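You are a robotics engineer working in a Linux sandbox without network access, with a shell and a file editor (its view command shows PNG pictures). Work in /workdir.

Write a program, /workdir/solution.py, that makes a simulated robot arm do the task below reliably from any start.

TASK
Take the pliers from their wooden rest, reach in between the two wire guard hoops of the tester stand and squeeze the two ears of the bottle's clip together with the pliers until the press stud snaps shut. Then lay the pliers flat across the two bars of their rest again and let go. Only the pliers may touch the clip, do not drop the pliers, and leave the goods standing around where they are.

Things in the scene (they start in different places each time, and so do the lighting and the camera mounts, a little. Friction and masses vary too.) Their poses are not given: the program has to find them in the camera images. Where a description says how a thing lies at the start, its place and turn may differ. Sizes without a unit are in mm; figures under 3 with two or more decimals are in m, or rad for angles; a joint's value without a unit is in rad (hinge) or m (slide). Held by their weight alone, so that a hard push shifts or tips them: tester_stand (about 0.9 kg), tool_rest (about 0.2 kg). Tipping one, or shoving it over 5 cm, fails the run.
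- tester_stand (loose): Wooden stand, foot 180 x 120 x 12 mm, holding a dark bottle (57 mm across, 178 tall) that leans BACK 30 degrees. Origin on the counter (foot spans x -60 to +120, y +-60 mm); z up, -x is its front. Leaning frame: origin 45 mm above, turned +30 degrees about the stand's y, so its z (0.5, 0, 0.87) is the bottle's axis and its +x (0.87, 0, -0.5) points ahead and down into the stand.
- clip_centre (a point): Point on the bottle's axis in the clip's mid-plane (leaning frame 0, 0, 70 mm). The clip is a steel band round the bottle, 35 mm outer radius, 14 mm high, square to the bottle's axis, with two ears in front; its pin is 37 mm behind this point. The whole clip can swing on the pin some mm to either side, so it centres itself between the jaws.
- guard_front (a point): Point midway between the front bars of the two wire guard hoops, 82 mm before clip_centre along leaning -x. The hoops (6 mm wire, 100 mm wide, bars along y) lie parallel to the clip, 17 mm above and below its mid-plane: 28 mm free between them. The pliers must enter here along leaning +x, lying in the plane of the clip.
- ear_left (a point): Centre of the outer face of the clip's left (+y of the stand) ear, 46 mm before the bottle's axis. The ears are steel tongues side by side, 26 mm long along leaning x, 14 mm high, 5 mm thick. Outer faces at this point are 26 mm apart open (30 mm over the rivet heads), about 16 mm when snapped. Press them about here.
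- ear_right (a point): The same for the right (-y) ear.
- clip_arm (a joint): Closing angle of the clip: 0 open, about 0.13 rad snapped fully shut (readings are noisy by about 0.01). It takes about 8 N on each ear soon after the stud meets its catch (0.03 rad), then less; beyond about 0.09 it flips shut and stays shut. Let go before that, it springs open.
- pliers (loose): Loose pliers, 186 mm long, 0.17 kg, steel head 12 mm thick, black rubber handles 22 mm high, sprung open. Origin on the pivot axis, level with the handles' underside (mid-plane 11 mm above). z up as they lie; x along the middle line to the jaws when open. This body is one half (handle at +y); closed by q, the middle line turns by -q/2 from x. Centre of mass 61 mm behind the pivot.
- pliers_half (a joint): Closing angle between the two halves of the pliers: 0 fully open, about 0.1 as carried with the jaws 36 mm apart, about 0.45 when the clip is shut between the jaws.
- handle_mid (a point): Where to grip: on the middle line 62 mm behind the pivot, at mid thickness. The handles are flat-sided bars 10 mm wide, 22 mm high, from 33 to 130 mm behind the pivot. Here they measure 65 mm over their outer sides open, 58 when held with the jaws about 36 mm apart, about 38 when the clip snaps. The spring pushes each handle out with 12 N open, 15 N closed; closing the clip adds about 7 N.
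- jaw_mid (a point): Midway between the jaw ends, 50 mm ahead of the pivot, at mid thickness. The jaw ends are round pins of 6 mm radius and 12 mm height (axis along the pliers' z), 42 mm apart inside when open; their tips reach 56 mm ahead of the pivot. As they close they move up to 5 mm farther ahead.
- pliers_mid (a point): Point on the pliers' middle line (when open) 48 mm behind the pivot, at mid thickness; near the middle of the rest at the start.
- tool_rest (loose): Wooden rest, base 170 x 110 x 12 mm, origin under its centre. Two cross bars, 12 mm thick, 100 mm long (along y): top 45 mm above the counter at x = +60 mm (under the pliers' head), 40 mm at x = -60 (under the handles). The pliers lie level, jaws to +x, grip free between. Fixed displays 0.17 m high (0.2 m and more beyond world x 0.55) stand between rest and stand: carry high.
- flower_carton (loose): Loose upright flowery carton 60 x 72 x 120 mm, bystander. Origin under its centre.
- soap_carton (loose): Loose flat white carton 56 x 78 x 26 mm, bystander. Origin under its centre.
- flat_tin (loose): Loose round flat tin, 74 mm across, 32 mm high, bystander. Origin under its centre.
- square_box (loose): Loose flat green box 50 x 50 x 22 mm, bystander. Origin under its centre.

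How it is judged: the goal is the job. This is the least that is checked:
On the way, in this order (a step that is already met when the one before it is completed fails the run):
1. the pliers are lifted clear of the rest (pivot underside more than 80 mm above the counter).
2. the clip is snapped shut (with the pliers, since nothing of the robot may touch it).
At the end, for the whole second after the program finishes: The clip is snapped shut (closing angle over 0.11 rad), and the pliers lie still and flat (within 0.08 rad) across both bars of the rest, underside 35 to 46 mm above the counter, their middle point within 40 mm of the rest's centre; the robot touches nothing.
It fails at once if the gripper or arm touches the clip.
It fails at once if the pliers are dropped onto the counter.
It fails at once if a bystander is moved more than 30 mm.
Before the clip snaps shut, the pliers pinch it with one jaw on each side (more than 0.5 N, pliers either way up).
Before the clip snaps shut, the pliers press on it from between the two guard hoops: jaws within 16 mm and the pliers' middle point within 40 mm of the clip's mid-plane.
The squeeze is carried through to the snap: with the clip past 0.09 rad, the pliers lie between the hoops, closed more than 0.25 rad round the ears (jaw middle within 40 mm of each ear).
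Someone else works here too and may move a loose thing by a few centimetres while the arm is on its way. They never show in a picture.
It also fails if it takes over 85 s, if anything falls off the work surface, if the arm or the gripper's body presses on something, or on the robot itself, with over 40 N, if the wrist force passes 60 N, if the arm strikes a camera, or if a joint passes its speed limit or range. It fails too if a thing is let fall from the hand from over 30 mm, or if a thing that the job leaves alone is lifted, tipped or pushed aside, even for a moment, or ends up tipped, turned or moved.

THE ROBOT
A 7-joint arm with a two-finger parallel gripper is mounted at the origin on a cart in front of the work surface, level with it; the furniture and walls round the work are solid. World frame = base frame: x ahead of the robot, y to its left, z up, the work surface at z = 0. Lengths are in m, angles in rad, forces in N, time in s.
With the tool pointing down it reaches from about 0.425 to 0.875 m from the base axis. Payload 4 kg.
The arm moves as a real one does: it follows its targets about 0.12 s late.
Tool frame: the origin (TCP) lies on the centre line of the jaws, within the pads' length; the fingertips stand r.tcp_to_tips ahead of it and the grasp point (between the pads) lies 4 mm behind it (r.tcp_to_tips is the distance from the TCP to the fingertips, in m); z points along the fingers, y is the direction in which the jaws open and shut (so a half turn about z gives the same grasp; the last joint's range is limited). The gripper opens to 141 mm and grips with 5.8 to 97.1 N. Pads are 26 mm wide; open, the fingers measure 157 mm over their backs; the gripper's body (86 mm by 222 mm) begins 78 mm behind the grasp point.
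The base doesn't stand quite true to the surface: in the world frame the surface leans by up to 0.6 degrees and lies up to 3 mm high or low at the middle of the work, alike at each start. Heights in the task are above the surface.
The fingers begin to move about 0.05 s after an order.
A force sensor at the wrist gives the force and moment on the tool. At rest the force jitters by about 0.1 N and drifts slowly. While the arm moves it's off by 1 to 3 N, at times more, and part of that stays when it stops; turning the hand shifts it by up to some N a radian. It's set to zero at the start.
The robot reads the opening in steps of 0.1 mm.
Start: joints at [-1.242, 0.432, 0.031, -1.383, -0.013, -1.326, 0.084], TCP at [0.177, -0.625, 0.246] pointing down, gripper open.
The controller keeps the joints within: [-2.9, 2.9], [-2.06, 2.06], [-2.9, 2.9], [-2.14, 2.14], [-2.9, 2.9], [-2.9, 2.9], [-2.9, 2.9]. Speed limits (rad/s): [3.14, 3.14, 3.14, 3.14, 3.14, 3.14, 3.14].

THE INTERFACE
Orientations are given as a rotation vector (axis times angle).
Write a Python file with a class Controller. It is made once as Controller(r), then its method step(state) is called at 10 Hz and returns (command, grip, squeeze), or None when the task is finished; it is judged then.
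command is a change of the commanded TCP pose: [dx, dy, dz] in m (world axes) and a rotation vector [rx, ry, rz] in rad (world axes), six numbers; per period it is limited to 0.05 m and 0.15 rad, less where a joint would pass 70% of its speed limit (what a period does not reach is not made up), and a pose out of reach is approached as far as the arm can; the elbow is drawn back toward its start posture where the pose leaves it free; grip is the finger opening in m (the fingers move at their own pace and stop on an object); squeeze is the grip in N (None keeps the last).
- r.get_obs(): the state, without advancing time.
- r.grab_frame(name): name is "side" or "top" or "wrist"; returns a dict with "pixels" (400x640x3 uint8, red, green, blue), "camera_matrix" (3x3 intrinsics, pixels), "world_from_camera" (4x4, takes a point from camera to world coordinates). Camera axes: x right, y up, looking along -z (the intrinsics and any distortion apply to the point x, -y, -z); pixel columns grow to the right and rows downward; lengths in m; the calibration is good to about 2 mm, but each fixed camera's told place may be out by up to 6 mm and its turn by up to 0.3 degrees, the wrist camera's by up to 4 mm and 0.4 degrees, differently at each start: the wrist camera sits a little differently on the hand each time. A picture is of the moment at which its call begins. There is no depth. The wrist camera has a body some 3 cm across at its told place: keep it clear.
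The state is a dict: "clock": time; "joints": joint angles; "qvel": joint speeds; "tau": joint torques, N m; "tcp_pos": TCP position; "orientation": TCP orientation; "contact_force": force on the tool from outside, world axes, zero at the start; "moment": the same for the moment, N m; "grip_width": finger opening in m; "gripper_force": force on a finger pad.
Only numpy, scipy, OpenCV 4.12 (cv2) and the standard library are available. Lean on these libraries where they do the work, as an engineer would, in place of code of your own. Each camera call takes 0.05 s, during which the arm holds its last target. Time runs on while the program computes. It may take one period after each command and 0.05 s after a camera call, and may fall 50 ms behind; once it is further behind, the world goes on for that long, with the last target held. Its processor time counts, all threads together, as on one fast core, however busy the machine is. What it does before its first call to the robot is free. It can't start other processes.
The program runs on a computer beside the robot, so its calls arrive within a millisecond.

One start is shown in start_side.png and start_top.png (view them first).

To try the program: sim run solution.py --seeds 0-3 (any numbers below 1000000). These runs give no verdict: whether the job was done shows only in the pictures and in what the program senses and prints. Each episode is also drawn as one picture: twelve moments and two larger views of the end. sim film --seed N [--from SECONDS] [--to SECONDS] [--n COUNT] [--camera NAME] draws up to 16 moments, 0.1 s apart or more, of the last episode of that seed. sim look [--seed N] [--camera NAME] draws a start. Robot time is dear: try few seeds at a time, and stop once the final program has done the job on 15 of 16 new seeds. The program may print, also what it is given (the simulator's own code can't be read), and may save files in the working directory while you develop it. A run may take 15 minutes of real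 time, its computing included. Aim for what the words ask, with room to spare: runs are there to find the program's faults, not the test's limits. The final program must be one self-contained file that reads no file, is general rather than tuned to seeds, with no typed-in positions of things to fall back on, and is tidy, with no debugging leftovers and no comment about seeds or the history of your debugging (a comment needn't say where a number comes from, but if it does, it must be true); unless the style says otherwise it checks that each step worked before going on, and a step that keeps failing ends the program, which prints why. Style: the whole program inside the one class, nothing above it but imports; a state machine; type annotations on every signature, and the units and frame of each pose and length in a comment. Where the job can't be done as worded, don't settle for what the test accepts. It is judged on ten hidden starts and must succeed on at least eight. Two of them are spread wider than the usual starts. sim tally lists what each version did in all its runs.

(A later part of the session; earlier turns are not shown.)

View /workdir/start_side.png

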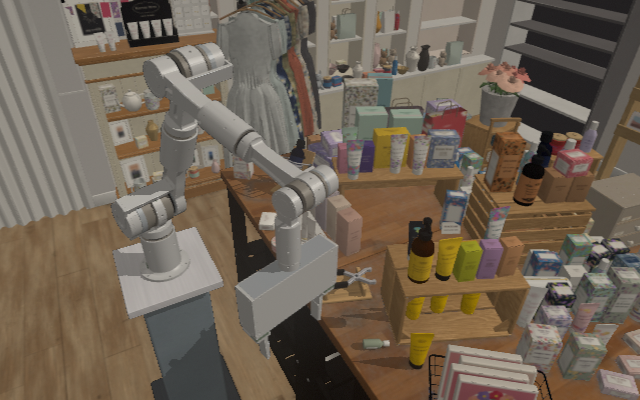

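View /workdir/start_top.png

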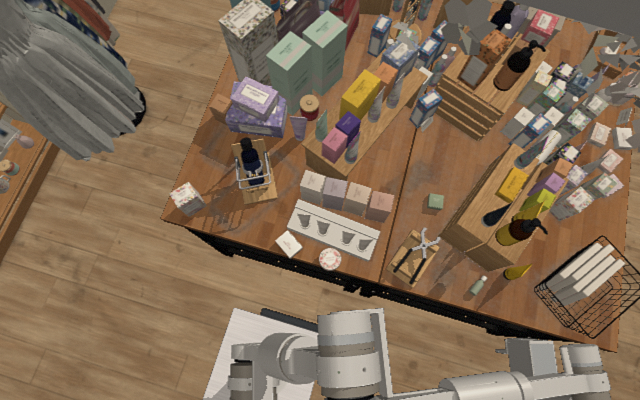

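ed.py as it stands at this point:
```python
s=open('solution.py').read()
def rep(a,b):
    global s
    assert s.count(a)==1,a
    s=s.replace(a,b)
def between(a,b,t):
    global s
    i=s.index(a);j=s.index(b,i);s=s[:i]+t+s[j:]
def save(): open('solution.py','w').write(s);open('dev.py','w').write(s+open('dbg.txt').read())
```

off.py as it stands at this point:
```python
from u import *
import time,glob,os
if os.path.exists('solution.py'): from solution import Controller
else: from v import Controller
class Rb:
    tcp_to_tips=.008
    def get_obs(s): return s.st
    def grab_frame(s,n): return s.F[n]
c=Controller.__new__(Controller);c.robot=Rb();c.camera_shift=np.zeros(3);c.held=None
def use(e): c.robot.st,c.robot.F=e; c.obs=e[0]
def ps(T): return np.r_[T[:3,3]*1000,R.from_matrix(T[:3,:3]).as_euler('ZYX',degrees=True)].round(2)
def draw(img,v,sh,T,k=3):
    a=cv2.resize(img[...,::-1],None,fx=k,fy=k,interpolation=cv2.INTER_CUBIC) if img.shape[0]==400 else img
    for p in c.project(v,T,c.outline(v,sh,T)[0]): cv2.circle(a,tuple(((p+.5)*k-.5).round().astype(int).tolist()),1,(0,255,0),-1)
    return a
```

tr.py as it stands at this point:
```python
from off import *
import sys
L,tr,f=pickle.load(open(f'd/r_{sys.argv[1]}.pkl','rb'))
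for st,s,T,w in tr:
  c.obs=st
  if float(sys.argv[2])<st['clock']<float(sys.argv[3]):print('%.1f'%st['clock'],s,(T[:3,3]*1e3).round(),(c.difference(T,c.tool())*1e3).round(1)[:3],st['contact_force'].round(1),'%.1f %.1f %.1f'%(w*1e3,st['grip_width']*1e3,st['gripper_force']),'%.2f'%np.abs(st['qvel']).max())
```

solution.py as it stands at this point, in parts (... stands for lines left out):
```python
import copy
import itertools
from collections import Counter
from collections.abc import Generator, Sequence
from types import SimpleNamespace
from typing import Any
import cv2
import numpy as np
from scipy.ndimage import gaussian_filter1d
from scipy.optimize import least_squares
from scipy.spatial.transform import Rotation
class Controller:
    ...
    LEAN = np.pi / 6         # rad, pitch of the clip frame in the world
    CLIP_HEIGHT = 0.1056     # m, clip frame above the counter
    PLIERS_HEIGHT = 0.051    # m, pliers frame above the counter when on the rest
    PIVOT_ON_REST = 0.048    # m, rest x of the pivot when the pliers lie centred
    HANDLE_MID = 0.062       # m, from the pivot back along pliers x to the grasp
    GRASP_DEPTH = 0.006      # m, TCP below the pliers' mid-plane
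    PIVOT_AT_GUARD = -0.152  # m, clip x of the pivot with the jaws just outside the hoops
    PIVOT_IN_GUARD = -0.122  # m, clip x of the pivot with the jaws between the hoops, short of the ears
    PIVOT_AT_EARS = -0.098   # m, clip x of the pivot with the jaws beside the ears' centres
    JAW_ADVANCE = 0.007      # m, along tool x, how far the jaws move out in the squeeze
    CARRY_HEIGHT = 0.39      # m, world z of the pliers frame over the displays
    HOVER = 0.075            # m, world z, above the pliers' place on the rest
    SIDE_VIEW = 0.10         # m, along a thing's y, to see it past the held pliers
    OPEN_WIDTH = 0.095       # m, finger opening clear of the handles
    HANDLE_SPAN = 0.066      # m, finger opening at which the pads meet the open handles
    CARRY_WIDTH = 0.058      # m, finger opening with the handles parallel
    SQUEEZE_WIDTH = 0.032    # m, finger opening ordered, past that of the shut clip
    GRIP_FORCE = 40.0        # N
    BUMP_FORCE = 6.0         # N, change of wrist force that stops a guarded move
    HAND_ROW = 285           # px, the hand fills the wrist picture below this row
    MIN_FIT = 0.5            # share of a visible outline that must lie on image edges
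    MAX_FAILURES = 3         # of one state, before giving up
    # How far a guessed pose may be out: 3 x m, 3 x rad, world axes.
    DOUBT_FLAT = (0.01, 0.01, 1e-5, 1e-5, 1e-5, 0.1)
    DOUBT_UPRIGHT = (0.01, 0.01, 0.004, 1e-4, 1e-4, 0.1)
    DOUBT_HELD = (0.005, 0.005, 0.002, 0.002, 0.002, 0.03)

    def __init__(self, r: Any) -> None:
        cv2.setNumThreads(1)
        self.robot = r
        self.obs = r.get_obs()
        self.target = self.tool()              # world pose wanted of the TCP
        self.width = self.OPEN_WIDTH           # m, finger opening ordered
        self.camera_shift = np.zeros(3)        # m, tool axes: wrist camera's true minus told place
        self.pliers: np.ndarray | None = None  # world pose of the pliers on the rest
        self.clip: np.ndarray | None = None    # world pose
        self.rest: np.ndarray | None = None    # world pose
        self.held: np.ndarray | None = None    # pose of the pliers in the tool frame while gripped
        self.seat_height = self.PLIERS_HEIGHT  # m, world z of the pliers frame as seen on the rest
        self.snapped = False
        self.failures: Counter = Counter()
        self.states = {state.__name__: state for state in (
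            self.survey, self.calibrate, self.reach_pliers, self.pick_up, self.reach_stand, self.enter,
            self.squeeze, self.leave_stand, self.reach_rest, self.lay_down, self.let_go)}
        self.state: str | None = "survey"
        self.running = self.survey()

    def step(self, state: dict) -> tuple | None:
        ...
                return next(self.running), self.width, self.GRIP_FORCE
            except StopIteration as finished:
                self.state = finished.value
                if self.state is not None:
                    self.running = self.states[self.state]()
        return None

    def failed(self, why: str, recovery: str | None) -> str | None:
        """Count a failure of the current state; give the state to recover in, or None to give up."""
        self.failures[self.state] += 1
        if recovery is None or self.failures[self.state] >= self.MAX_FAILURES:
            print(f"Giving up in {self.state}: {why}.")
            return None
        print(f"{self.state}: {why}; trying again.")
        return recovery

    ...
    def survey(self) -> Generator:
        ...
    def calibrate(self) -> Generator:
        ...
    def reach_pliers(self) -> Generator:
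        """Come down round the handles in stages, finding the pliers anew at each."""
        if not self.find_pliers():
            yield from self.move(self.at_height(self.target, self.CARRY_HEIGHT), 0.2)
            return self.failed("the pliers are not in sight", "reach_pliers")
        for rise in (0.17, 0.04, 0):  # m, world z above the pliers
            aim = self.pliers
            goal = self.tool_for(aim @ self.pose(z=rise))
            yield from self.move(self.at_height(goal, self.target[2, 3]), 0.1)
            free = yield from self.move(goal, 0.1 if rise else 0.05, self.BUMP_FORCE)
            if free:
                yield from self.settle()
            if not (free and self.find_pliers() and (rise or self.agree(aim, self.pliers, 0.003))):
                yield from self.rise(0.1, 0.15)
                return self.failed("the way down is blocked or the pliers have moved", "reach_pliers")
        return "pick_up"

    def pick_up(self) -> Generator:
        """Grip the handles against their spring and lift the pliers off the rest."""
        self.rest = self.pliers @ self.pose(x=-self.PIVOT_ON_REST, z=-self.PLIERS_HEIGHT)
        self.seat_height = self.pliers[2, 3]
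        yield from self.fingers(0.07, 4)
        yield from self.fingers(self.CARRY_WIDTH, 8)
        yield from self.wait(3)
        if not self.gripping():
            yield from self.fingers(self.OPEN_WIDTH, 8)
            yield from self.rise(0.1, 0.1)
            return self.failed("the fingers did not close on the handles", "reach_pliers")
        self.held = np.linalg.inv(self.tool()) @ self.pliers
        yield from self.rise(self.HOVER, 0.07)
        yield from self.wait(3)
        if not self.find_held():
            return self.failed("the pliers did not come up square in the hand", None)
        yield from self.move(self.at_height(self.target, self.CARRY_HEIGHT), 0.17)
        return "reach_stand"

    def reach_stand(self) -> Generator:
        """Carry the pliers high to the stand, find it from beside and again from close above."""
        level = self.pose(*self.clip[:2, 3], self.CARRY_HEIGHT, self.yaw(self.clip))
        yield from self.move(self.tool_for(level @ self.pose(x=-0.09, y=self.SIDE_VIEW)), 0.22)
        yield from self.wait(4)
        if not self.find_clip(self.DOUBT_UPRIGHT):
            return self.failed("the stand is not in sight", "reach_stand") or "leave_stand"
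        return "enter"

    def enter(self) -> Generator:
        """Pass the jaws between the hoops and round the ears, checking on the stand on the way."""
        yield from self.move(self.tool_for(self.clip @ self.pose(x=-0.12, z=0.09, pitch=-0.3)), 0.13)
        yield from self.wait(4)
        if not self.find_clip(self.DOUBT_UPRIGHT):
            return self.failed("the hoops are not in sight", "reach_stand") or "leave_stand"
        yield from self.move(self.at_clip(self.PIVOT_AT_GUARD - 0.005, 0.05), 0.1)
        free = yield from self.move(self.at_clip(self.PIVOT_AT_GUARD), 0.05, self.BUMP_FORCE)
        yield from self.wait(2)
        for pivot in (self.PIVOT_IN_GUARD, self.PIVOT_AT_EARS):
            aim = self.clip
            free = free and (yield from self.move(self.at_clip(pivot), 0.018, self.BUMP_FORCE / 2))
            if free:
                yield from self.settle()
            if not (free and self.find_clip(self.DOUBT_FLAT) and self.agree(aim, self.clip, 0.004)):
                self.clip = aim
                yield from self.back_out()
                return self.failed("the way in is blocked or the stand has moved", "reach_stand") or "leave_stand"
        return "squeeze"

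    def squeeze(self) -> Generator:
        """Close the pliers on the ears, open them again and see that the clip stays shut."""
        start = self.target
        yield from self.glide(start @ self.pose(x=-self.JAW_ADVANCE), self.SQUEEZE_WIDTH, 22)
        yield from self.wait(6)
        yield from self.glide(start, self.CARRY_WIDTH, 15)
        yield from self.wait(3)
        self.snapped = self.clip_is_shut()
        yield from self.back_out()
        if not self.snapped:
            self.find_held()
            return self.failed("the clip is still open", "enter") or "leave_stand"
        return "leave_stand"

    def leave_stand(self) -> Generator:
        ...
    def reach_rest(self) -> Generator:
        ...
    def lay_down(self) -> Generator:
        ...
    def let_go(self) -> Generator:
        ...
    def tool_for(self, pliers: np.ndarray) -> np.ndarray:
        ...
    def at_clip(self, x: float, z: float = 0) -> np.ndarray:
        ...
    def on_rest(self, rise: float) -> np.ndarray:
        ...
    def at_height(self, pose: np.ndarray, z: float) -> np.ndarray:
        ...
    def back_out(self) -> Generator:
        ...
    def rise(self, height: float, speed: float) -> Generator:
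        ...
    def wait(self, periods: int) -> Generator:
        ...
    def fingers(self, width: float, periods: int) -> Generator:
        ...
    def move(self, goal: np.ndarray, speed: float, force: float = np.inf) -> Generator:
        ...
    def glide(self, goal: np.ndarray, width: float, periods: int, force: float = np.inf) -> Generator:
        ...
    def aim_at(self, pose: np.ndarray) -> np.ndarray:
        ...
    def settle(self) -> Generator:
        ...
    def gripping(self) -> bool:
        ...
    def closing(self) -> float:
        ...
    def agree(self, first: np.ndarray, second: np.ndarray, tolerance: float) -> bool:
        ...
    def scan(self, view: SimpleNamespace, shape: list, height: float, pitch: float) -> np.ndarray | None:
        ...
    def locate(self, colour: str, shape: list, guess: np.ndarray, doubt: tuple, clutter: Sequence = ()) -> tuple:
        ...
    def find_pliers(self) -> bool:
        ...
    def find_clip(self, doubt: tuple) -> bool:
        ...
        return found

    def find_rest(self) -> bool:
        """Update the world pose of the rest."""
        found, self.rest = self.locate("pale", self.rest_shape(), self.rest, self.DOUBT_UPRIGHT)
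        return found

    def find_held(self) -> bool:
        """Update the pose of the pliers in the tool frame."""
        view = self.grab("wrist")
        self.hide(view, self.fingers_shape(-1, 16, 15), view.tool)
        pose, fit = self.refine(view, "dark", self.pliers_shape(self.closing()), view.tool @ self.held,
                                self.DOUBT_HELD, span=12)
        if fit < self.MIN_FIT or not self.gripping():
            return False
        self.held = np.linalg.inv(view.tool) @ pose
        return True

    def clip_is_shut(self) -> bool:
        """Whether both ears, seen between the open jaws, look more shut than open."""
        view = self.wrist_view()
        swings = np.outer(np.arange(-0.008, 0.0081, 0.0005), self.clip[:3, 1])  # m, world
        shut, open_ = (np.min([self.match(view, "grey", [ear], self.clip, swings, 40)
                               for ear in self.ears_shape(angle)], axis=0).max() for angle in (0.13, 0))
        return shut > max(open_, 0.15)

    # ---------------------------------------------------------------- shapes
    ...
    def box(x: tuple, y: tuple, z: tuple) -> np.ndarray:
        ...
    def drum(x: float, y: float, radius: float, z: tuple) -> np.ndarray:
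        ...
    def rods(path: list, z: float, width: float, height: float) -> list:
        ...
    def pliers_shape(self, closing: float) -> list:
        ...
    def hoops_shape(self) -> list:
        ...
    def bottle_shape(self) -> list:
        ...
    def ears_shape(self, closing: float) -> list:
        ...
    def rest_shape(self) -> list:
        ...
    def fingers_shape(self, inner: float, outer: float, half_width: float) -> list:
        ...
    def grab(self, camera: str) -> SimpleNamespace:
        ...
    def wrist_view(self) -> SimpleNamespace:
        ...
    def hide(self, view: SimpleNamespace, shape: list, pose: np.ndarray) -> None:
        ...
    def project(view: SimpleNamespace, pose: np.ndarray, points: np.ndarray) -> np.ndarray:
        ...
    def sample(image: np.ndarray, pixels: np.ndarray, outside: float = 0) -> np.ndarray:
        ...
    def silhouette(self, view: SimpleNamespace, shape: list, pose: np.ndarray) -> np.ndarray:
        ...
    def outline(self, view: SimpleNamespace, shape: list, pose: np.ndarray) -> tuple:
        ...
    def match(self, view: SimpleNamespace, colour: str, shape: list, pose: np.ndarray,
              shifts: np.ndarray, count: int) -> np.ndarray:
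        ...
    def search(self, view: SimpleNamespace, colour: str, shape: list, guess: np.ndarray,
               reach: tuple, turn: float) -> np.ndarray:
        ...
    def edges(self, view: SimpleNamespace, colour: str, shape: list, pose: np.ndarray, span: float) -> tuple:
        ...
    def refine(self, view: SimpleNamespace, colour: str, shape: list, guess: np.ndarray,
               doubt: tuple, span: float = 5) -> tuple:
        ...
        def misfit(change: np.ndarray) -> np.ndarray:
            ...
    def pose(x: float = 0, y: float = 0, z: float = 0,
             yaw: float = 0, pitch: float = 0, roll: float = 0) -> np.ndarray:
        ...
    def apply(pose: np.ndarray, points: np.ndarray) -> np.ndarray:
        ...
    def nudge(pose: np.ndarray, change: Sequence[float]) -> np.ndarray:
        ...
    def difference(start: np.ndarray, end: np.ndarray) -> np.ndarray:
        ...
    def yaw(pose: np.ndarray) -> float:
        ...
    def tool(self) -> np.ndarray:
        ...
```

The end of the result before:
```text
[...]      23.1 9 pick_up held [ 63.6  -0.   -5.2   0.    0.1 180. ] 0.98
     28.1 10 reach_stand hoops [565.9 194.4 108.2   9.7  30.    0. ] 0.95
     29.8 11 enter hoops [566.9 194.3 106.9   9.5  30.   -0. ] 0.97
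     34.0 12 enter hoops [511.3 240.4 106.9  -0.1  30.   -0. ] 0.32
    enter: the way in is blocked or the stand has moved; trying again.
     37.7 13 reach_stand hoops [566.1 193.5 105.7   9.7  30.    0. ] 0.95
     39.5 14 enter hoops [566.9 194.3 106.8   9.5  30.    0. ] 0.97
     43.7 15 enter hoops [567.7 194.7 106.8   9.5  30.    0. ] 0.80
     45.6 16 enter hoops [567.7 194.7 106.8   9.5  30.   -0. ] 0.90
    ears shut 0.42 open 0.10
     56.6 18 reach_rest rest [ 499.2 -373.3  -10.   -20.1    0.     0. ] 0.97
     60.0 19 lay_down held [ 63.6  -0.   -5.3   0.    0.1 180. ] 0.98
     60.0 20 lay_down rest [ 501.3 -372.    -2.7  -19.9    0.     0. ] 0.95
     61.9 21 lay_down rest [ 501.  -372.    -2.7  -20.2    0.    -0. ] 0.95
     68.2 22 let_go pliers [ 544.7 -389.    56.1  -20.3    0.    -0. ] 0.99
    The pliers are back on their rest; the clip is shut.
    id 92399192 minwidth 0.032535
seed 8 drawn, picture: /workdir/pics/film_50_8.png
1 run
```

```bash
cd /workdir; python3 - <<'E'
from ed import *
between('    def find_held(','    def clip_is_shut','''    def find_held(self) -> bool:
        """Update the pose of the pliers in the tool frame; a knock can pitch them about the grasp."""
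        view = self.grab("wrist")
        self.hide(view, self.fingers_shape(-1, 16, 15), view.tool)
        view.matrix = view.matrix @ view.tool  # so that the fit is made in the tool frame
        pivot = self.pose(x=self.HANDLE_MID)   # pose of the pliers in a frame at the grasp
        shape = [self.apply(pivot, part) for part in self.pliers_shape(self.closing())]
        grasp, best = self.held @ np.linalg.inv(pivot), self.MIN_FIT
        for pitch in (0, -0.15, 0.15, -0.3, 0.3):  # rad
            pose, fit = self.refine(view, "dark", shape, grasp @ self.pose(pitch=pitch), self.DOUBT_HELD, span=10)
            if fit > best:
                self.held, best = pose @ pivot, fit
        return best > self.MIN_FIT and self.gripping()

''')
rep("DOUBT_HELD = (0.005, 0.005, 0.002, 0.002, 0.002, 0.03)","DOUBT_HELD = (0.003, 0.003, 1e-4, 1e-4, 0.1, 0.03)  # in tool axes")
rep('''        if not self.find_clip(self.DOUBT_UPRIGHT):
            return self.failed("the stand is not in sight"''','''        if not (self.find_held() and self.find_clip(self.DOUBT_UPRIGHT)):
            return self.failed("the stand or the held pliers are not in sight"''')
rep('''            self.find_held()
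            return self.failed("the clip is still open", "enter")''','''            return self.failed("the clip is still open", "reach_stand")''')
rep("0.1 if rise else 0.05, self.BUMP_FORCE","0.1 if rise else 0.035, self.BUMP_FORCE")
save()
E
python3 -c "
from off import *
for n in sorted(glob.glob('d/r_*')):
  L,tr,f=pickle.load(open(n,'rb'));done=set();o=[]
  for i,nm,T,q,h,cs,st,g in f:
    if i in done or not(st in('pick_up','reach_stand') or (st=='lay_down' and nm=='pliers')):continue
    if not done:c.held=h
    done.add(i);use(L[i]);c.camera_shift=cs;Q=[];r=Controller.refine
    def rf(*a,**k):
      x=r(c,*a,**k);Q.append(x[1]);return x
    c.refine=rf;ok=c.find_held();p=ps(c.held);o.append('%d %.2f jawz%.1f p%.1f'%(ok,max(Q),c.apply(c.held,np.array([.051,0,0]))[2]*1e3,p[4]))
  print(n[4:-4],' | '.join(o[:5]))
"
```

```text
79371492 1 0.98 jawz-6.0 p0.3 | 1 0.82 jawz-6.9 p0.8 | 1 0.97 jawz-5.9 p0.3
80733863 1 0.97 jawz-5.8 p0.2 | 1 0.69 jawz-6.9 p0.7 | 1 0.97 jawz-5.9 p0.2
86754873 1 0.97 jawz-5.5 p0.1 | 1 0.72 jawz-5.0 p-0.1 | 1 0.97 jawz-5.6 p0.2
87587336 1 0.97 jawz-6.1 p0.2 | 1 0.78 jawz-7.9 p1.2 | 1 0.97 jawz-6.3 p0.4
88996959 1 0.98 jawz-6.6 p0.5 | 1 0.78 jawz-8.0 p1.3 | 1 0.97 jawz-6.6 p0.6
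89456635 1 0.97 jawz-6.0 p0.2 | 1 0.95 jawz-6.2 p0.3 | 1 0.97 jawz-6.2 p0.4 | 1 0.97 jawz-6.2 p0.4 | 1 0.97 jawz-6.2 p0.4
89712325 1 0.97 jawz-6.4 p0.4 | 1 0.76 jawz-6.1 p0.3 | 1 0.97 jawz-6.3 p0.4
90054225 1 0.98 jawz-5.8 p0.1 | 1 0.79 jawz-6.9 p0.7 | 1 0.97 jawz-6.0 p0.3
92399192 1 0.97 jawz-5.5 p-0.0 | 1 0.81 jawz-6.1 p0.3 | 1 0.81 jawz-6.4 p0.4 | 1 0.97 jawz-5.6 p0.1
92561670 1 0.98 jawz-5.9 p0.4 | 1 0.67 jawz-6.0 p0.5 | 1 0.98 jawz-5.9 p0.4
94667698 1 0.97 jawz-6.0 p0.3 | 1 0.74 jawz-6.5 p0.6 | 1 0.97 jawz-5.5 p0.1
f1 1 0.97 jawz-6.7 p0.3 | 1 0.82 jawz-6.6 p0.2 | 1 0.80 jawz-23.0 p8.6 | 1 0.78 jawz-25.7 p9.9 | 1 0.93 jawz-24.4 p9.3
f2 1 0.97 jawz-6.2 p0.4 | 1 0.82 jawz-6.9 p0.7 | 1 0.86 jawz-6.7 p0.6 | 1 0.97 jawz-6.2 p0.4 | 1 0.98 jawz-6.1 p0.3
f3 1 0.97 jawz-5.5 p-0.0 | 1 0.81 jawz-6.1 p0.3 | 1 0.81 jawz-6.4 p0.4 | 1 0.97 jawz-5.6 p0.1
```

```bash
cd /workdir; python3 - <<'E'
from ed import *
rep('''        if not (self.find_held() and self.find_clip(self.DOUBT_UPRIGHT)):
''','''        maybe_knocked = self.failures["enter"] or self.failures["squeeze"]
        if (maybe_knocked and not self.find_held()) or not self.find_clip(self.DOUBT_UPRIGHT):
''')
rep('''    def failed(self''','''    def failed(self''')
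rep('''give the state to recover in, or None to give up."""''','''give the state to recover in, or None to give up.

        The states at the stand go on to put the pliers back when they give up.
        """''')
rep("HOVER = 0.075            # m, world z, above","HOVER = 0.075            # m, along world z, above")
save()
E
(cat dev.py fake.txt; echo "DC=(.03,0,0);DP=(0,0,0);NP=2;DR=(0,0,0)")>f1.py; sim run f1.py --seeds 8 | sed 's/ err .*//' | awk '!(($1 $2 $4)==p){print} {p=$1 $2 $4}'; sed -n 1,400p solution.py; awk 'length>120' solution.py
```

```text
seed 8: ran (63.39 s, 3.94 s of it while the program computed)
  peaks (forces smoothed over 0.04 s; joint_speed as a share of its limit): {'wrist_N': 5.88, 'joint_speed': 0.19}
  printed:
      0.1 0 survey pliers [ 543.1 -391.3   51.   -22.3   -0.    -0. ] 0.95
      0.1 0 survey stand [567.2 192.6 105.6   9.   30.   -0. ] 0.95
      4.2 1 calibrate fing [-0.4 -1.7 -0.6  0.   0.  -0. ] 0.98
      7.1 2 reach_pliers pliers [ 540.2 -386.5   55.1  -21.9   -0.    -0. ] 0.99
     10.1 3 reach_pliers pliers [ 540.8 -387.    56.2  -22.     0.    -0. ] 1.00
     12.4 4 reach_pliers pliers [ 541.4 -387.3   55.7  -22.1    0.     0. ] 0.98
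     14.2 5 reach_pliers pliers [ 541.5 -387.3   55.3  -22.1    0.     0. ] 0.98
     17.1 6 pick_up held [-583.5 -155.9  130.1  -22.1   -0.4   -0. ] 0.97
     22.1 7 reach_stand hoops [566.  194.4 108.2   9.6  30.    0. ] 0.94
     23.8 8 enter hoops [567.  194.3 106.9   9.5  30.   -0. ] 0.97
     27.9 9 enter hoops [567.6 194.8 106.8   9.7  30.   -0. ] 0.88
    enter: the way in is blocked or the stand has moved; trying again.
     31.6 10 reach_stand held [-462.   197.8  392.9    9.4   -8.8    0.1] 0.81
     31.7 11 reach_stand hoops [566.  194.3 108.2   9.7  30.   -0. ] 0.94
     33.5 12 enter hoops [567.  194.2 107.4   9.3  30.   -0. ] 0.95
     37.7 13 enter hoops [568.1 194.8 107.3   9.6  30.   -0. ] 0.72
     39.6 14 enter hoops [567.5 194.8 106.7   9.7  30.   -0. ] 0.80
    ears shut 0.64 open 0.25
     50.6 16 reach_rest rest [ 499.2 -373.    -6.7  -19.7    0.     0. ] 0.99
     53.9 17 lay_down held [-547.  -184.2  222.4  -19.5   -0.7   -3.1] 0.92
     54.0 18 lay_down rest [ 500.9 -372.5   -1.9  -19.7    0.     0. ] 0.98
     55.7 19 lay_down rest [ 501.  -372.6   -2.2  -19.8    0.     0. ] 0.97
     62.0 20 let_go pliers [ 545.  -388.5   56.9  -19.8    0.     0. ] 1.00
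    The pliers are back on their rest; the clip is shut.
    id 92399192 minwidth 0.032535
seed 8 drawn, picture: /workdir/pics/film_51_8.png
1 run
import copy
import itertools
from collections import Counter
from collections.abc import Generator, Sequence
from types import SimpleNamespace
from typing import Any

import cv2
import numpy as np
from scipy.ndimage import gaussian_filter1d
from scipy.optimize import least_squares
from scipy.spatial.transform import Rotation


class Controller:
    """Snap the tester bottle's clip shut with the pliers and lay them back on their rest.

    A state machine: each state is a generator that yields one arm command per
    period, checks its own result and returns the name of the next state.

    Poses are 4x4 matrices. Lengths are in m and angles in rad unless marked mm.
    Frames, besides the world and the tool:
      pliers: origin on the pivot at mid thickness, x along the middle line to the jaws, z up.
      clip:   origin at the clip's centre, z along the bottle, x ahead and down into the stand.
      rest:   origin on the counter under its centre, x to the bar for the head, z up.
    """

    LEAN = np.pi / 6         # rad, pitch of the clip frame in the world
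    CLIP_HEIGHT = 0.1056     # m, clip frame above the counter
    PLIERS_HEIGHT = 0.051    # m, pliers frame above the counter when on the rest
    PIVOT_ON_REST = 0.048    # m, rest x of the pivot when the pliers lie centred
    HANDLE_MID = 0.062       # m, from the pivot back along pliers x to the grasp
    GRASP_DEPTH = 0.006      # m, TCP below the pliers' mid-plane
    PIVOT_AT_GUARD = -0.152  # m, clip x of the pivot with the jaws just outside the hoops
    PIVOT_IN_GUARD = -0.122  # m, clip x of the pivot with the jaws between the hoops, short of the ears
    PIVOT_AT_EARS = -0.098   # m, clip x of the pivot with the jaws beside the ears' centres
    JAW_ADVANCE = 0.007      # m, along tool x, how far the jaws move out in the squeeze
    CARRY_HEIGHT = 0.39      # m, world z of the pliers frame over the displays
    HOVER = 0.075            # m, along world z, above the pliers' place on the rest
    SIDE_VIEW = 0.10         # m, along a thing's y, to see it past the held pliers
    OPEN_WIDTH = 0.095       # m, finger opening clear of the handles
    HANDLE_SPAN = 0.066      # m, finger opening at which the pads meet the open handles
    CARRY_WIDTH = 0.058      # m, finger opening with the handles parallel
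    SQUEEZE_WIDTH = 0.032    # m, finger opening ordered, past that of the shut clip
    GRIP_FORCE = 40.0        # N
    BUMP_FORCE = 6.0         # N, change of wrist force that stops a guarded move
    HAND_ROW = 285           # px, the hand fills the wrist picture below this row
    MIN_FIT = 0.5            # share of a visible outline that must lie on image edges
    MAX_FAILURES = 3         # of one state, before giving up
    # How far a guessed pose may be out: 3 x m, 3 x rad, world axes.
    DOUBT_FLAT = (0.01, 0.01, 1e-5, 1e-5, 1e-5, 0.1)
    DOUBT_UPRIGHT = (0.01, 0.01, 0.004, 1e-4, 1e-4, 0.1)
    DOUBT_HELD = (0.003, 0.003, 1e-4, 1e-4, 0.1, 0.03)  # in tool axes

    def __init__(self, r: Any) -> None:
        cv2.setNumThreads(1)
        self.robot = r
        self.obs = r.get_obs()
        self.target = self.tool()              # world pose wanted of the TCP
        self.width = self.OPEN_WIDTH           # m, finger opening ordered
        self.camera_shift = np.zeros(3)        # m, tool axes: wrist camera's true minus told place
        self.pliers: np.ndarray | None = None  # world pose of the pliers on the rest
        self.clip: np.ndarray | None = None    # world pose
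        self.rest: np.ndarray | None = None    # world pose
        self.held: np.ndarray | None = None    # pose of the pliers in the tool frame while gripped
        self.seat_height = self.PLIERS_HEIGHT  # m, world z of the pliers frame as seen on the rest
        self.snapped = False
        self.failures: Counter = Counter()
        self.states = {state.__name__: state for state in (
            self.survey, self.calibrate, self.reach_pliers, self.pick_up, self.reach_stand, self.enter,
            self.squeeze, self.leave_stand, self.reach_rest, self.lay_down, self.let_go)}
        self.state: str | None = "survey"
        self.running = self.survey()

    def step(self, state: dict) -> tuple | None:
        """Run the current state for one period."""
        self.obs = state
        while self.state is not None:
            try:
                return next(self.running), self.width, self.GRIP_FORCE
            except StopIteration as finished:
                self.state = finished.value
                if self.state is not None:
                    self.running = self.states[self.state]()
        return None

    def failed(self, why: str, recovery: str | None) -> str | None:
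        """Count a failure of the current state; give the state to recover in, or None to give up.

        The states at the stand go on to put the pliers back when they give up.
        """
        self.failures[self.state] += 1
        if recovery is None or self.failures[self.state] >= self.MAX_FAILURES:
            print(f"Giving up in {self.state}: {why}.")
            return None
        print(f"{self.state}: {why}; trying again.")
        return recovery

    # ---------------------------------------------------------------- states

    def survey(self) -> Generator:
        """Find the pliers and the stand in the top picture, anywhere in reach on the counter."""
        yield from self.wait(1)
        view = self.grab("top")
        self.pliers = self.scan(view, self.pliers_shape(0), self.PLIERS_HEIGHT, 0)
        self.clip = self.scan(view, self.hoops_shape() + self.bottle_shape(), self.CLIP_HEIGHT, self.LEAN)
        if self.pliers is None or self.clip is None:
            return self.failed("the top camera does not show both the pliers and the stand", "survey")
        return "calibrate"

    def calibrate(self) -> Generator:
        """Correct the wrist camera's told place from where it sees the pads' edges."""
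        yield from self.wait(3)
        view = self.grab("wrist")
        self.hide(view, [self.box((16, 30), (side * 500 * self.width, side * 130), (-70, 8))
                         for side in (1, -1)], view.tool)
        seen, fit = self.refine(view, "finger", self.fingers_shape(0, 8, 13), view.tool,
                                (0.004, 0.004, 0.004, 1e-5, 1e-5, 1e-5), span=12)
        shift = view.tool[:3, :3].T @ (view.tool[:3, 3] - seen[:3, 3])
        if fit < self.MIN_FIT or np.linalg.norm(shift) > 0.01:
            return self.failed("the wrist camera does not show the fingers where they should be", "calibrate")
        self.camera_shift = shift
        yield from self.move(self.at_height(self.target, self.CARRY_HEIGHT), 0.25)
        yield from self.move(self.tool_for(self.at_height(self.pliers, self.CARRY_HEIGHT)), 0.25)
        return "reach_pliers"

    def reach_pliers(self) -> Generator:
        """Come down round the handles in stages, finding the pliers anew at each."""
        if not self.find_pliers():
            yield from self.move(self.at_height(self.target, self.CARRY_HEIGHT), 0.2)
            return self.failed("the pliers are not in sight", "reach_pliers")
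        for rise in (0.17, 0.04, 0):  # m, world z above the pliers
            aim = self.pliers
            goal = self.tool_for(aim @ self.pose(z=rise))
            yield from self.move(self.at_height(goal, self.target[2, 3]), 0.1)
            free = yield from self.move(goal, 0.1 if rise else 0.035, self.BUMP_FORCE)
            if free:
                yield from self.settle()
            if not (free and self.find_pliers() and (rise or self.agree(aim, self.pliers, 0.003))):
                yield from self.rise(0.1, 0.15)
                return self.failed("the way down is blocked or the pliers have moved", "reach_pliers")
        return "pick_up"

    def pick_up(self) -> Generator:
        """Grip the handles against their spring and lift the pliers off the rest."""
        self.rest = self.pliers @ self.pose(x=-self.PIVOT_ON_REST, z=-self.PLIERS_HEIGHT)
        self.seat_height = self.pliers[2, 3]
        yield from self.fingers(0.07, 4)
        yield from self.fingers(self.CARRY_WIDTH, 8)
        yield from self.wait(3)
        if not self.gripping():
            yield from self.fingers(self.OPEN_WIDTH, 8)
            yield from self.rise(0.1, 0.1)
            return self.failed("the fingers did not close on the handles", "reach_pliers")
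        self.held = np.linalg.inv(self.tool()) @ self.pliers
        yield from self.rise(self.HOVER, 0.07)
        yield from self.wait(3)
        if not self.find_held():
            return self.failed("the pliers did not come up square in the hand", None)
        yield from self.move(self.at_height(self.target, self.CARRY_HEIGHT), 0.17)
        return "reach_stand"

    def reach_stand(self) -> Generator:
        """Carry the pliers high to the stand, find it from beside and again from close above."""
        level = self.pose(*self.clip[:2, 3], self.CARRY_HEIGHT, self.yaw(self.clip))
        yield from self.move(self.tool_for(level @ self.pose(x=-0.09, y=self.SIDE_VIEW)), 0.22)
        yield from self.wait(4)
        maybe_knocked = self.failures["enter"] or self.failures["squeeze"]
        if (maybe_knocked and not self.find_held()) or not self.find_clip(self.DOUBT_UPRIGHT):
            return self.failed("the stand or the held pliers are not in sight", "reach_stand") or "leave_stand"
        return "enter"

    def enter(self) -> Generator:
        """Pass the jaws between the hoops and round the ears, checking on the stand on the way."""
        yield from self.move(self.tool_for(self.clip @ self.pose(x=-0.12, z=0.09, pitch=-0.3)), 0.13)
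        yield from self.wait(4)
        if not self.find_clip(self.DOUBT_UPRIGHT):
            return self.failed("the hoops are not in sight", "reach_stand") or "leave_stand"
        yield from self.move(self.at_clip(self.PIVOT_AT_GUARD - 0.005, 0.05), 0.1)
        free = yield from self.move(self.at_clip(self.PIVOT_AT_GUARD), 0.05, self.BUMP_FORCE)
        yield from self.wait(2)
        for pivot in (self.PIVOT_IN_GUARD, self.PIVOT_AT_EARS):
            aim = self.clip
            free = free and (yield from self.move(self.at_clip(pivot), 0.018, self.BUMP_FORCE / 2))
            if free:
                yield from self.settle()
            if not (free and self.find_clip(self.DOUBT_FLAT) and self.agree(aim, self.clip, 0.004)):
                self.clip = aim
                yield from self.back_out()
                return self.failed("the way in is blocked or the stand has moved", "reach_stand") or "leave_stand"
        return "squeeze"

    def squeeze(self) -> Generator:
        """Close the pliers on the ears, open them again and see that the clip stays shut."""
        start = self.target
        yield from self.glide(start @ self.pose(x=-self.JAW_ADVANCE), self.SQUEEZE_WIDTH, 22)
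        yield from self.wait(6)
        yield from self.glide(start, self.CARRY_WIDTH, 15)
        yield from self.wait(3)
        self.snapped = self.clip_is_shut()
        yield from self.back_out()
        if not self.snapped:
            return self.failed("the clip is still open", "reach_stand") or "leave_stand"
        return "leave_stand"

    def leave_stand(self) -> Generator:
        """Level the pliers and raise them to carrying height."""
        if not self.gripping():
            return self.failed("the pliers are no longer in the hand", None)
        pliers = self.target @ self.held
        yield from self.move(self.tool_for(self.pose(*pliers[:2, 3], self.CARRY_HEIGHT, self.yaw(pliers))), 0.15)
        return "reach_rest"

    def reach_rest(self) -> Generator:
        """Carry the pliers high to the rest, find it and bring them down to hover over it."""
        beside = self.at_height(self.on_rest(0) @ self.pose(x=-0.05, y=self.SIDE_VIEW), self.CARRY_HEIGHT)
        yield from self.move(self.tool_for(beside), 0.22)
        yield from self.wait(4)
        if not self.find_rest():
            return self.failed("the rest is not in sight", "reach_rest")
        yield from self.move(self.tool_for(self.at_height(self.on_rest(0), self.CARRY_HEIGHT)), 0.15)
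        yield from self.wait(2)
        if not (yield from self.move(self.tool_for(self.on_rest(self.HOVER)), 0.14, self.BUMP_FORCE)):
            yield from self.move(self.at_height(self.target, self.CARRY_HEIGHT), 0.17)
            return self.failed("the way down to the rest is blocked", "reach_rest")
        return "lay_down"

    def lay_down(self) -> Generator:
        """Lower the pliers, checking on the rest on the way, until the bars bear them."""
        yield from self.wait(3)
        if not (self.find_held() and self.find_rest()):
            yield from self.move(self.at_height(self.target, self.CARRY_HEIGHT), 0.17)
            return self.failed("the rest or the held pliers are not in sight", "reach_rest")
        aim = self.on_rest(0)
        yield from self.move(self.tool_for(self.on_rest(self.HOVER)), 0.1)
        free = yield from self.move(self.tool_for(self.on_rest(0.012)), 0.06, self.BUMP_FORCE)
        if free:
            yield from self.settle()
        if free and self.find_rest() and self.agree(aim, self.on_rest(0), 0.008):
            free = yield from self.move(self.tool_for(self.on_rest(-0.012)), 0.006, self.BUMP_FORCE / 2)
            if not free and self.agree(self.tool() @ self.held, self.on_rest(0), 0.01):
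                return "let_go"
        yield from self.rise(self.HOVER, 0.1)
        return self.failed("the rest has moved or the pliers did not come down on its bars", "lay_down")

    def let_go(self) -> Generator:
        """Let the handles spring open gently, rise clear and see how the pliers lie."""
        self.pliers, self.held = self.on_rest(0), None
        yield from self.rise(0.0008, 0.01)  # takes the arm's push off the bars
        yield from self.fingers(0.07, 12)
        yield from self.fingers(self.OPEN_WIDTH, 4)
        yield from self.wait(2)
        yield from self.rise(0.15, 0.1)
        yield from self.wait(4)
        if not (self.find_pliers() and self.agree(self.pliers, self.on_rest(0), 0.015)):
            return self.failed("the pliers do not lie squarely on the rest", None)
        print("The pliers are back on their rest;", "the clip is shut." if self.snapped else "the clip is NOT shut.")
        return None

    # ---------------------------------------------------------------- motion

    def tool_for(self, pliers: np.ndarray) -> np.ndarray:
        """World pose of the TCP that holds, or is to grip, the pliers at a world pose."""
        if self.held is None:
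            return pliers @ self.pose(x=-self.HANDLE_MID, z=-self.GRASP_DEPTH, roll=np.pi)
        return pliers @ np.linalg.inv(self.held)

    def at_clip(self, x: float, z: float = 0) -> np.ndarray:
        """World pose of the TCP with the pliers parallel to the clip, pivot at x, z (m, clip frame)."""
        return self.tool_for(self.clip @ self.pose(x=x, z=z))

    def on_rest(self, rise: float) -> np.ndarray:
        """World pose of the pliers `rise` (m, world z) above their place on the rest."""
        return self.at_height(self.rest @ self.pose(x=self.PIVOT_ON_REST), self.seat_height + rise)

    def at_height(self, pose: np.ndarray, z: float) -> np.ndarray:
        """A world pose moved straight up or down to world z (m)."""
        return self.nudge(pose, (0, 0, z - pose[2, 3], 0, 0, 0))

    def back_out(self) -> Generator:
        """Pull the pliers straight back until they are outside the hoops, then raise them."""
        pivot = (np.linalg.inv(self.clip) @ self.target @ self.held)[0, 3]  # m, clip x
        yield from self.move(self.target @ self.pose(x=self.PIVOT_AT_GUARD - 0.01 - pivot), 0.035)
        yield from self.move(self.target @ self.pose(z=-0.05), 0.08)
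        yield from self.wait(2)

    def rise(self, height: float, speed: float) -> Generator:
        """Take the TCP up by `height` (m, world z) at a mean speed (m/s)."""
        yield from self.move(self.nudge(self.target, (0, 0, height, 0, 0, 0)), speed)

    def wait(self, periods: int) -> Generator:
        """Hold the target."""
        for _ in range(periods):
            yield np.zeros(6)

    def fingers(self, width: float, periods: int) -> Generator:
        """Bring the finger opening smoothly to `width` (m)."""
        yield from self.glide(self.target, width, periods)

    def move(self, goal: np.ndarray, speed: float, force: float = np.inf) -> Generator:
        """Take the TCP straight to a world pose at a mean speed (m/s); False if `force` (N) stopped it."""
        change = self.difference(self.target, goal)
        distance, angle = np.linalg.norm(change[:3]), np.linalg.norm(change[3:])
        seconds = max(distance / speed, angle / 0.5, 2.6 * np.sqrt(distance))
        return (yield from self.glide(goal, self.width, int(10 * seconds) + 1, force))

    def glide(self, goal: np.ndarray, width: float, periods: int, force: float = np.inf) -> Generator:
        """Ease the TCP to a world pose and the fingers to `width` (m); False if `force` (N) stopped it."""
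        start, start_width, start_force = self.target, self.width, np.array(self.obs["contact_force"])
        change = self.difference(start, goal)
        for share in (1 - np.cos(np.linspace(0, np.pi, periods + 1)[1:])) / 2:
            if np.linalg.norm(self.obs["contact_force"] - start_force) > force:
                yield self.aim_at(self.tool())
                return False
            self.width = start_width + share * (width - start_width)
            yield self.aim_at(self.nudge(start, share * change))
        return True

    def aim_at(self, pose: np.ndarray) -> np.ndarray:
        """Make a world pose the TCP's target; gives the command for that."""
        command, self.target = self.difference(self.target, pose), pose
        return command

    def settle(self) -> Generator:
        """Wait, 1 s at most, for the TCP to stand still; then take out any small offset from its target."""
        calm = 0
        for _ in range(10):
            before = self.tool()
            yield from self.wait(1)
            calm = calm + 1 if self.agree(before, self.tool(), 0.0003) else 0
            if calm == 3:
                offset = self.difference(self.tool(), self.target)
                if 0.0012 < np.linalg.norm(offset[:3]) < 0.008:
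                    yield offset
                    yield from self.wait(3)
                return

    # ---------------------------------------------------------------- sensing

    def gripping(self) -> bool:
        """Whether the handles' spring bears on the pads at the carrying width."""
        return self.obs["gripper_force"] > 4 and abs(self.obs["grip_width"] - self.CARRY_WIDTH) < 0.004

    def closing(self) -> float:
        """Closing angle (rad) of the held pliers, near the carrying width."""
        return (self.HANDLE_SPAN - self.obs["grip_width"]) / self.HANDLE_MID

    def agree(self, first: np.ndarray, second: np.ndarray, tolerance: float) -> bool:
        """Whether two poses lie within `tolerance` (m), a turn counting as its sweep at 0.1 m."""
        return np.linalg.norm(self.difference(first, second) * np.repeat((1, 0.1), 3)) < tolerance

    def scan(self, view: SimpleNamespace, shape: list, height: float, pitch: float) -> np.ndarray | None:
        """World pose of a shape of known world z (m) and pitch (rad), sought over the arm's reach."""
        found = [self.search(view, "grey", shape, self.pose(0.6, y, height, pitch=pitch), (0.22, 0.15), 1.1)
                 for y in (-0.45, -0.15, 0.15, 0.45)]  # m, world: four strips, each seen at its own slant
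        best = max(found, key=lambda pose: self.match(view, "grey", shape, pose, np.zeros((1, 3)), 200)[0])
        pose, fit = self.refine(view, "grey", shape, best, self.DOUBT_FLAT, span=2.5)
        return pose if fit > self.MIN_FIT else None

    def locate(self, colour: str, shape: list, guess: np.ndarray, doubt: tuple, clutter: Sequence = ()) -> tuple:
        """Seek a shape near a world pose with the wrist camera, ignoring the parts in `clutter`.

        Gives whether it was found, and its world pose (the guess if it was not).
        """
        view = self.wrist_view()
        fits = []
        for start in (self.search(view, colour, shape, guess, (0.072, 0.072), 0.36), guess):
            masked = copy.copy(view)
            self.hide(masked, clutter, start)
            fits.append(self.refine(masked, colour, shape, start, doubt, span=6))
        pose, fit = max(fits, key=lambda pose_and_fit: pose_and_fit[1])
        return (True, pose) if fit > self.MIN_FIT else (False, guess)

    def find_pliers(self) -> bool:
        """Update the world pose of the lying pliers."""
        found, self.pliers = self.locate("dark", self.pliers_shape(0), self.pliers, self.DOUBT_UPRIGHT)
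        return found

    def find_clip(self, doubt: tuple) -> bool:
        """Update the world pose of the clip frame from the hoops."""
        found, self.clip = self.locate("grey", self.hoops_shape(), self.clip, doubt, self.bottle_shape())
        return found

    def find_rest(self) -> bool:
        """Update the world pose of the rest."""
        found, self.rest = self.locate("pale", self.rest_shape(), self.rest, self.DOUBT_UPRIGHT)
        return found

    def find_held(self) -> bool:
        """Update the pose of the pliers in the tool frame; a knock can pitch them about the grasp."""
        view = self.grab("wrist")
        self.hide(view, self.fingers_shape(-1, 16, 15), view.tool)
        view.matrix = view.matrix @ view.tool  # so that the fit is made in the tool frame
        pivot = self.pose(x=self.HANDLE_MID)   # pose of the pliers in a frame at the grasp
        shape = [self.apply(pivot, part) for part in self.pliers_shape(self.closing())]
        grasp, best = self.held @ np.linalg.inv(pivot), self.MIN_FIT
        for pitch in (0, -0.15, 0.15, -0.3, 0.3):  # rad
            pose, fit = self.refine(view, "dark", shape, grasp @ self.pose(pitch=pitch), self.DOUBT_HELD, span=10)
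            if fit > best:
                self.held, best = pose @ pivot, fit
```

```bash
cd /workdir; python3 - <<'E'
from ed import *
rep("Carry the pliers high to the stand, find it from beside and again from close above.","Carry the pliers high to the stand and find it from beside, keeping back from the tall displays.")
rep("# m, world: four strips, each seen at its own slant","# m, world: four strips that tile the reach")
save()
E
sim run solution.py --seeds 100-107
```

```text
seed 100: ran (54.89 s, 3.44 s of it while the program computed)
  peaks (forces smoothed over 0.04 s; joint_speed as a share of its limit): {'wrist_N': 6.51, 'joint_speed': 0.21}
  printed:
    The pliers are back on their rest; the clip is shut.
seed 101: ran (55.6 s, 3.65 s of it while the program computed)
  peaks (forces smoothed over 0.04 s; joint_speed as a share of its limit): {'wrist_N': 7.31, 'joint_speed': 0.25}
  printed:
    The pliers are back on their rest; the clip is shut.
seed 102: ran (54.69 s, 3.74 s of it while the program computed)
  peaks (forces smoothed over 0.04 s; joint_speed as a share of its limit): {'wrist_N': 6.31, 'joint_speed': 0.21}
  printed:
    The pliers are back on their rest; the clip is shut.
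seed 103: ran (54.38 s, 3.82 s of it while the program computed)
  peaks (forces smoothed over 0.04 s; joint_speed as a share of its limit): {'wrist_N': 6.16, 'joint_speed': 0.19}
  printed:
    The pliers are back on their rest; the clip is shut.
seed 104: ran (53.63 s, 3.57 s of it while the program computed)
  peaks (forces smoothed over 0.04 s; joint_speed as a share of its limit): {'wrist_N': 6.21, 'joint_speed': 0.2}
  printed:
    The pliers are back on their rest; the clip is shut.
seed 105: ran (56.26 s, 3.91 s of it while the program computed)
  peaks (forces smoothed over 0.04 s; joint_speed as a share of its limit): {'wrist_N': 12.15, 'joint_speed': 0.28}
  printed:
    The pliers are back on their rest; the clip is shut.
seed 106: ran (53.78 s, 3.73 s of it while the program computed)
  peaks (forces smoothed over 0.04 s; joint_speed as a share of its limit): {'wrist_N': 6.02, 'joint_speed': 0.18}
  printed:
    The pliers are back on their rest; the clip is shut.
seed 107: ran (54.11 s, 3.66 s of it while the program computed)
  peaks (forces smoothed over 0.04 s; joint_speed as a share of its limit): {'wrist_N': 6.45, 'joint_speed': 0.21}
  printed:
    The pliers are back on their rest; the clip is shut.
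seed 100 drawn, picture: /workdir/pics/film_59_100.png
seed 101 drawn, picture: /workdir/pics/film_59_101.png
seed 102 drawn, picture: /workdir/pics/film_59_102.png
seed 103 drawn, picture: /workdir/pics/film_59_103.png
seed 104 drawn, picture: /workdir/pics/film_59_104.png
seed 105 drawn, picture: /workdir/pics/film_59_105.png
seed 106 drawn, picture: /workdir/pics/film_59_106.png
seed 107 drawn, picture: /workdir/pics/film_59_107.png
8 run
```

```bash
cd /workdir; sim run dev.py --seeds 105 | sed 's/ err .*//' | awk '!(($1 $2 $4)==p){print} {p=$1 $2 $4}' | tee o.txt; k=$(awk '$1=="id"{print $2}' o.txt); t=$(python3 -c "
from off import *
L,tr,f=pickle.load(open('d/r_$k.pkl','rb'))
t=max(tr,key=lambda t:np.linalg.norm(t[0]['contact_force']))[0]['clock'];print(t-.8,t+.6)"); python3 tr.py $k $t
```

```text
seed 105: ran (56.32 s, 3.97 s of it while the program computed)
  peaks (forces smoothed over 0.04 s; joint_speed as a share of its limit): {'wrist_N': 12.54, 'joint_speed': 0.28}
  printed:
      0.1 0 survey pliers [ 534.2 -386.5   51.   -24.2   -0.    -0. ] 0.97
      0.1 0 survey stand [541.8 317.3 105.6   3.7  30.   -0. ] 0.94
      4.2 1 calibrate fing [ 1.7  3.  -0.3 -0.   0.   0. ] 0.98
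      7.1 2 reach_pliers pliers [ 528.  -391.5   55.2  -23.1    0.    -0. ] 1.00
     10.2 3 reach_pliers pliers [ 528.1 -392.5   56.1  -23.2    0.    -0. ] 0.99
     12.5 4 reach_pliers pliers [ 528.3 -393.2   55.6  -23.2    0.     0. ] 0.98
     14.2 5 reach_pliers pliers [ 528.3 -393.3   55.5  -23.2    0.     0. ] 0.97
     17.2 6 pick_up held [-574.5 -151.3  132.9  -23.5    0.1   -0.1] 0.96
     22.9 7 reach_stand hoops [534.4 310.7 107.9   4.8  30.   -0. ] 0.94
     24.8 8 enter hoops [534.2 310.1 106.4   4.8  30.   -0. ] 0.96
     28.9 9 enter hoops [534.8 310.4 106.4   4.7  30.   -0. ] 0.77
     30.8 10 enter hoops [534.7 310.  106.4   4.6  30.   -0. ] 0.92
    ears shut 0.44 open 0.12
     42.4 12 reach_rest rest [ 486.8 -374.9   -7.5  -23.9    0.     0. ] 0.93
     45.7 13 lay_down held [-578.6 -144.5  131.   -23.8  -19.    -0.2] 0.76
     45.8 14 lay_down rest [ 486.5 -375.3   -4.2  -24.2    0.     0. ] 0.98
     48.6 15 lay_down rest [ 486.2 -375.1   -1.   -24.2    0.     0. ] 0.89
     54.9 16 let_go pliers [ 529.1 -393.4   56.9  -24.     0.     0. ] 0.98
    The pliers are back on their rest; the clip is shut.
    id 92703289 minwidth 0.032535
seed 105 drawn, picture: /workdir/pics/film_60_105.png
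1 run
50.5 lay_down [ 469. -368.   52.] [-1.3  0.2  1.7] [-9.1  3.4  0.2] 58.0 58.3 16.5 0.02
50.6 lay_down [ 469. -368.   51.] [-1.3  0.2  1.7] [-8.9  3.1  0.3] 58.0 58.3 16.4 0.02
50.7 lay_down [ 469. -368.   50.] [-1.3  0.2  1.7] [-9.   3.2 -0.2] 58.0 58.3 16.4 0.02
50.8 lay_down [ 469. -368.   49.] [-1.2  0.2  2.1] [-8.6  3.7  1.5] 58.0 58.3 16.1 0.02
50.9 lay_down [ 469. -368.   48.] [-1.   0.3  2. ] [-8.2  3.5  1.5] 58.0 58.3 15.9 0.02
51.0 lay_down [ 469. -368.   48.] [-0.9  0.3  2.7] [-8.1  4.   5.8] 58.0 58.3 15.9 0.01
51.1 lay_down [ 468. -367.   50.] [ 0. -0. -0.] [-8.4  4.4  7.3] 58.0 58.3 15.9 0.00
51.2 let_go [ 468. -367.   51.] [ 0.  -0.  -0.8] [-8.6  4.6  7.8] 58.0 58.3 15.9 0.00
51.3 let_go [ 468. -367.   51.] [ 0.  -0.  -0.8] [-7.6  4.   6.7] 58.2 58.5 13.5 0.01
51.4 let_go [ 468. -367.   51.] [ 0.1 -0.1 -0.8] [-7.1  3.3  6.1] 58.8 58.9 12.5 0.01
51.5 let_go [ 468. -367.   51.] [ 0.4 -0.1 -0.9] [-5.6  2.3  5.9] 59.8 59.7 11.0 0.01
51.6 let_go [ 468. -367.   51.] [ 0.7 -0.3 -0.9] [-3.4  1.   5.1] 61.0 60.8 9.5 0.01
51.7 let_go [ 468. -367.   51.] [ 1.  -0.5 -0.9] [-2.3  0.3  5.7] 62.4 62.1 8.6 0.01
```

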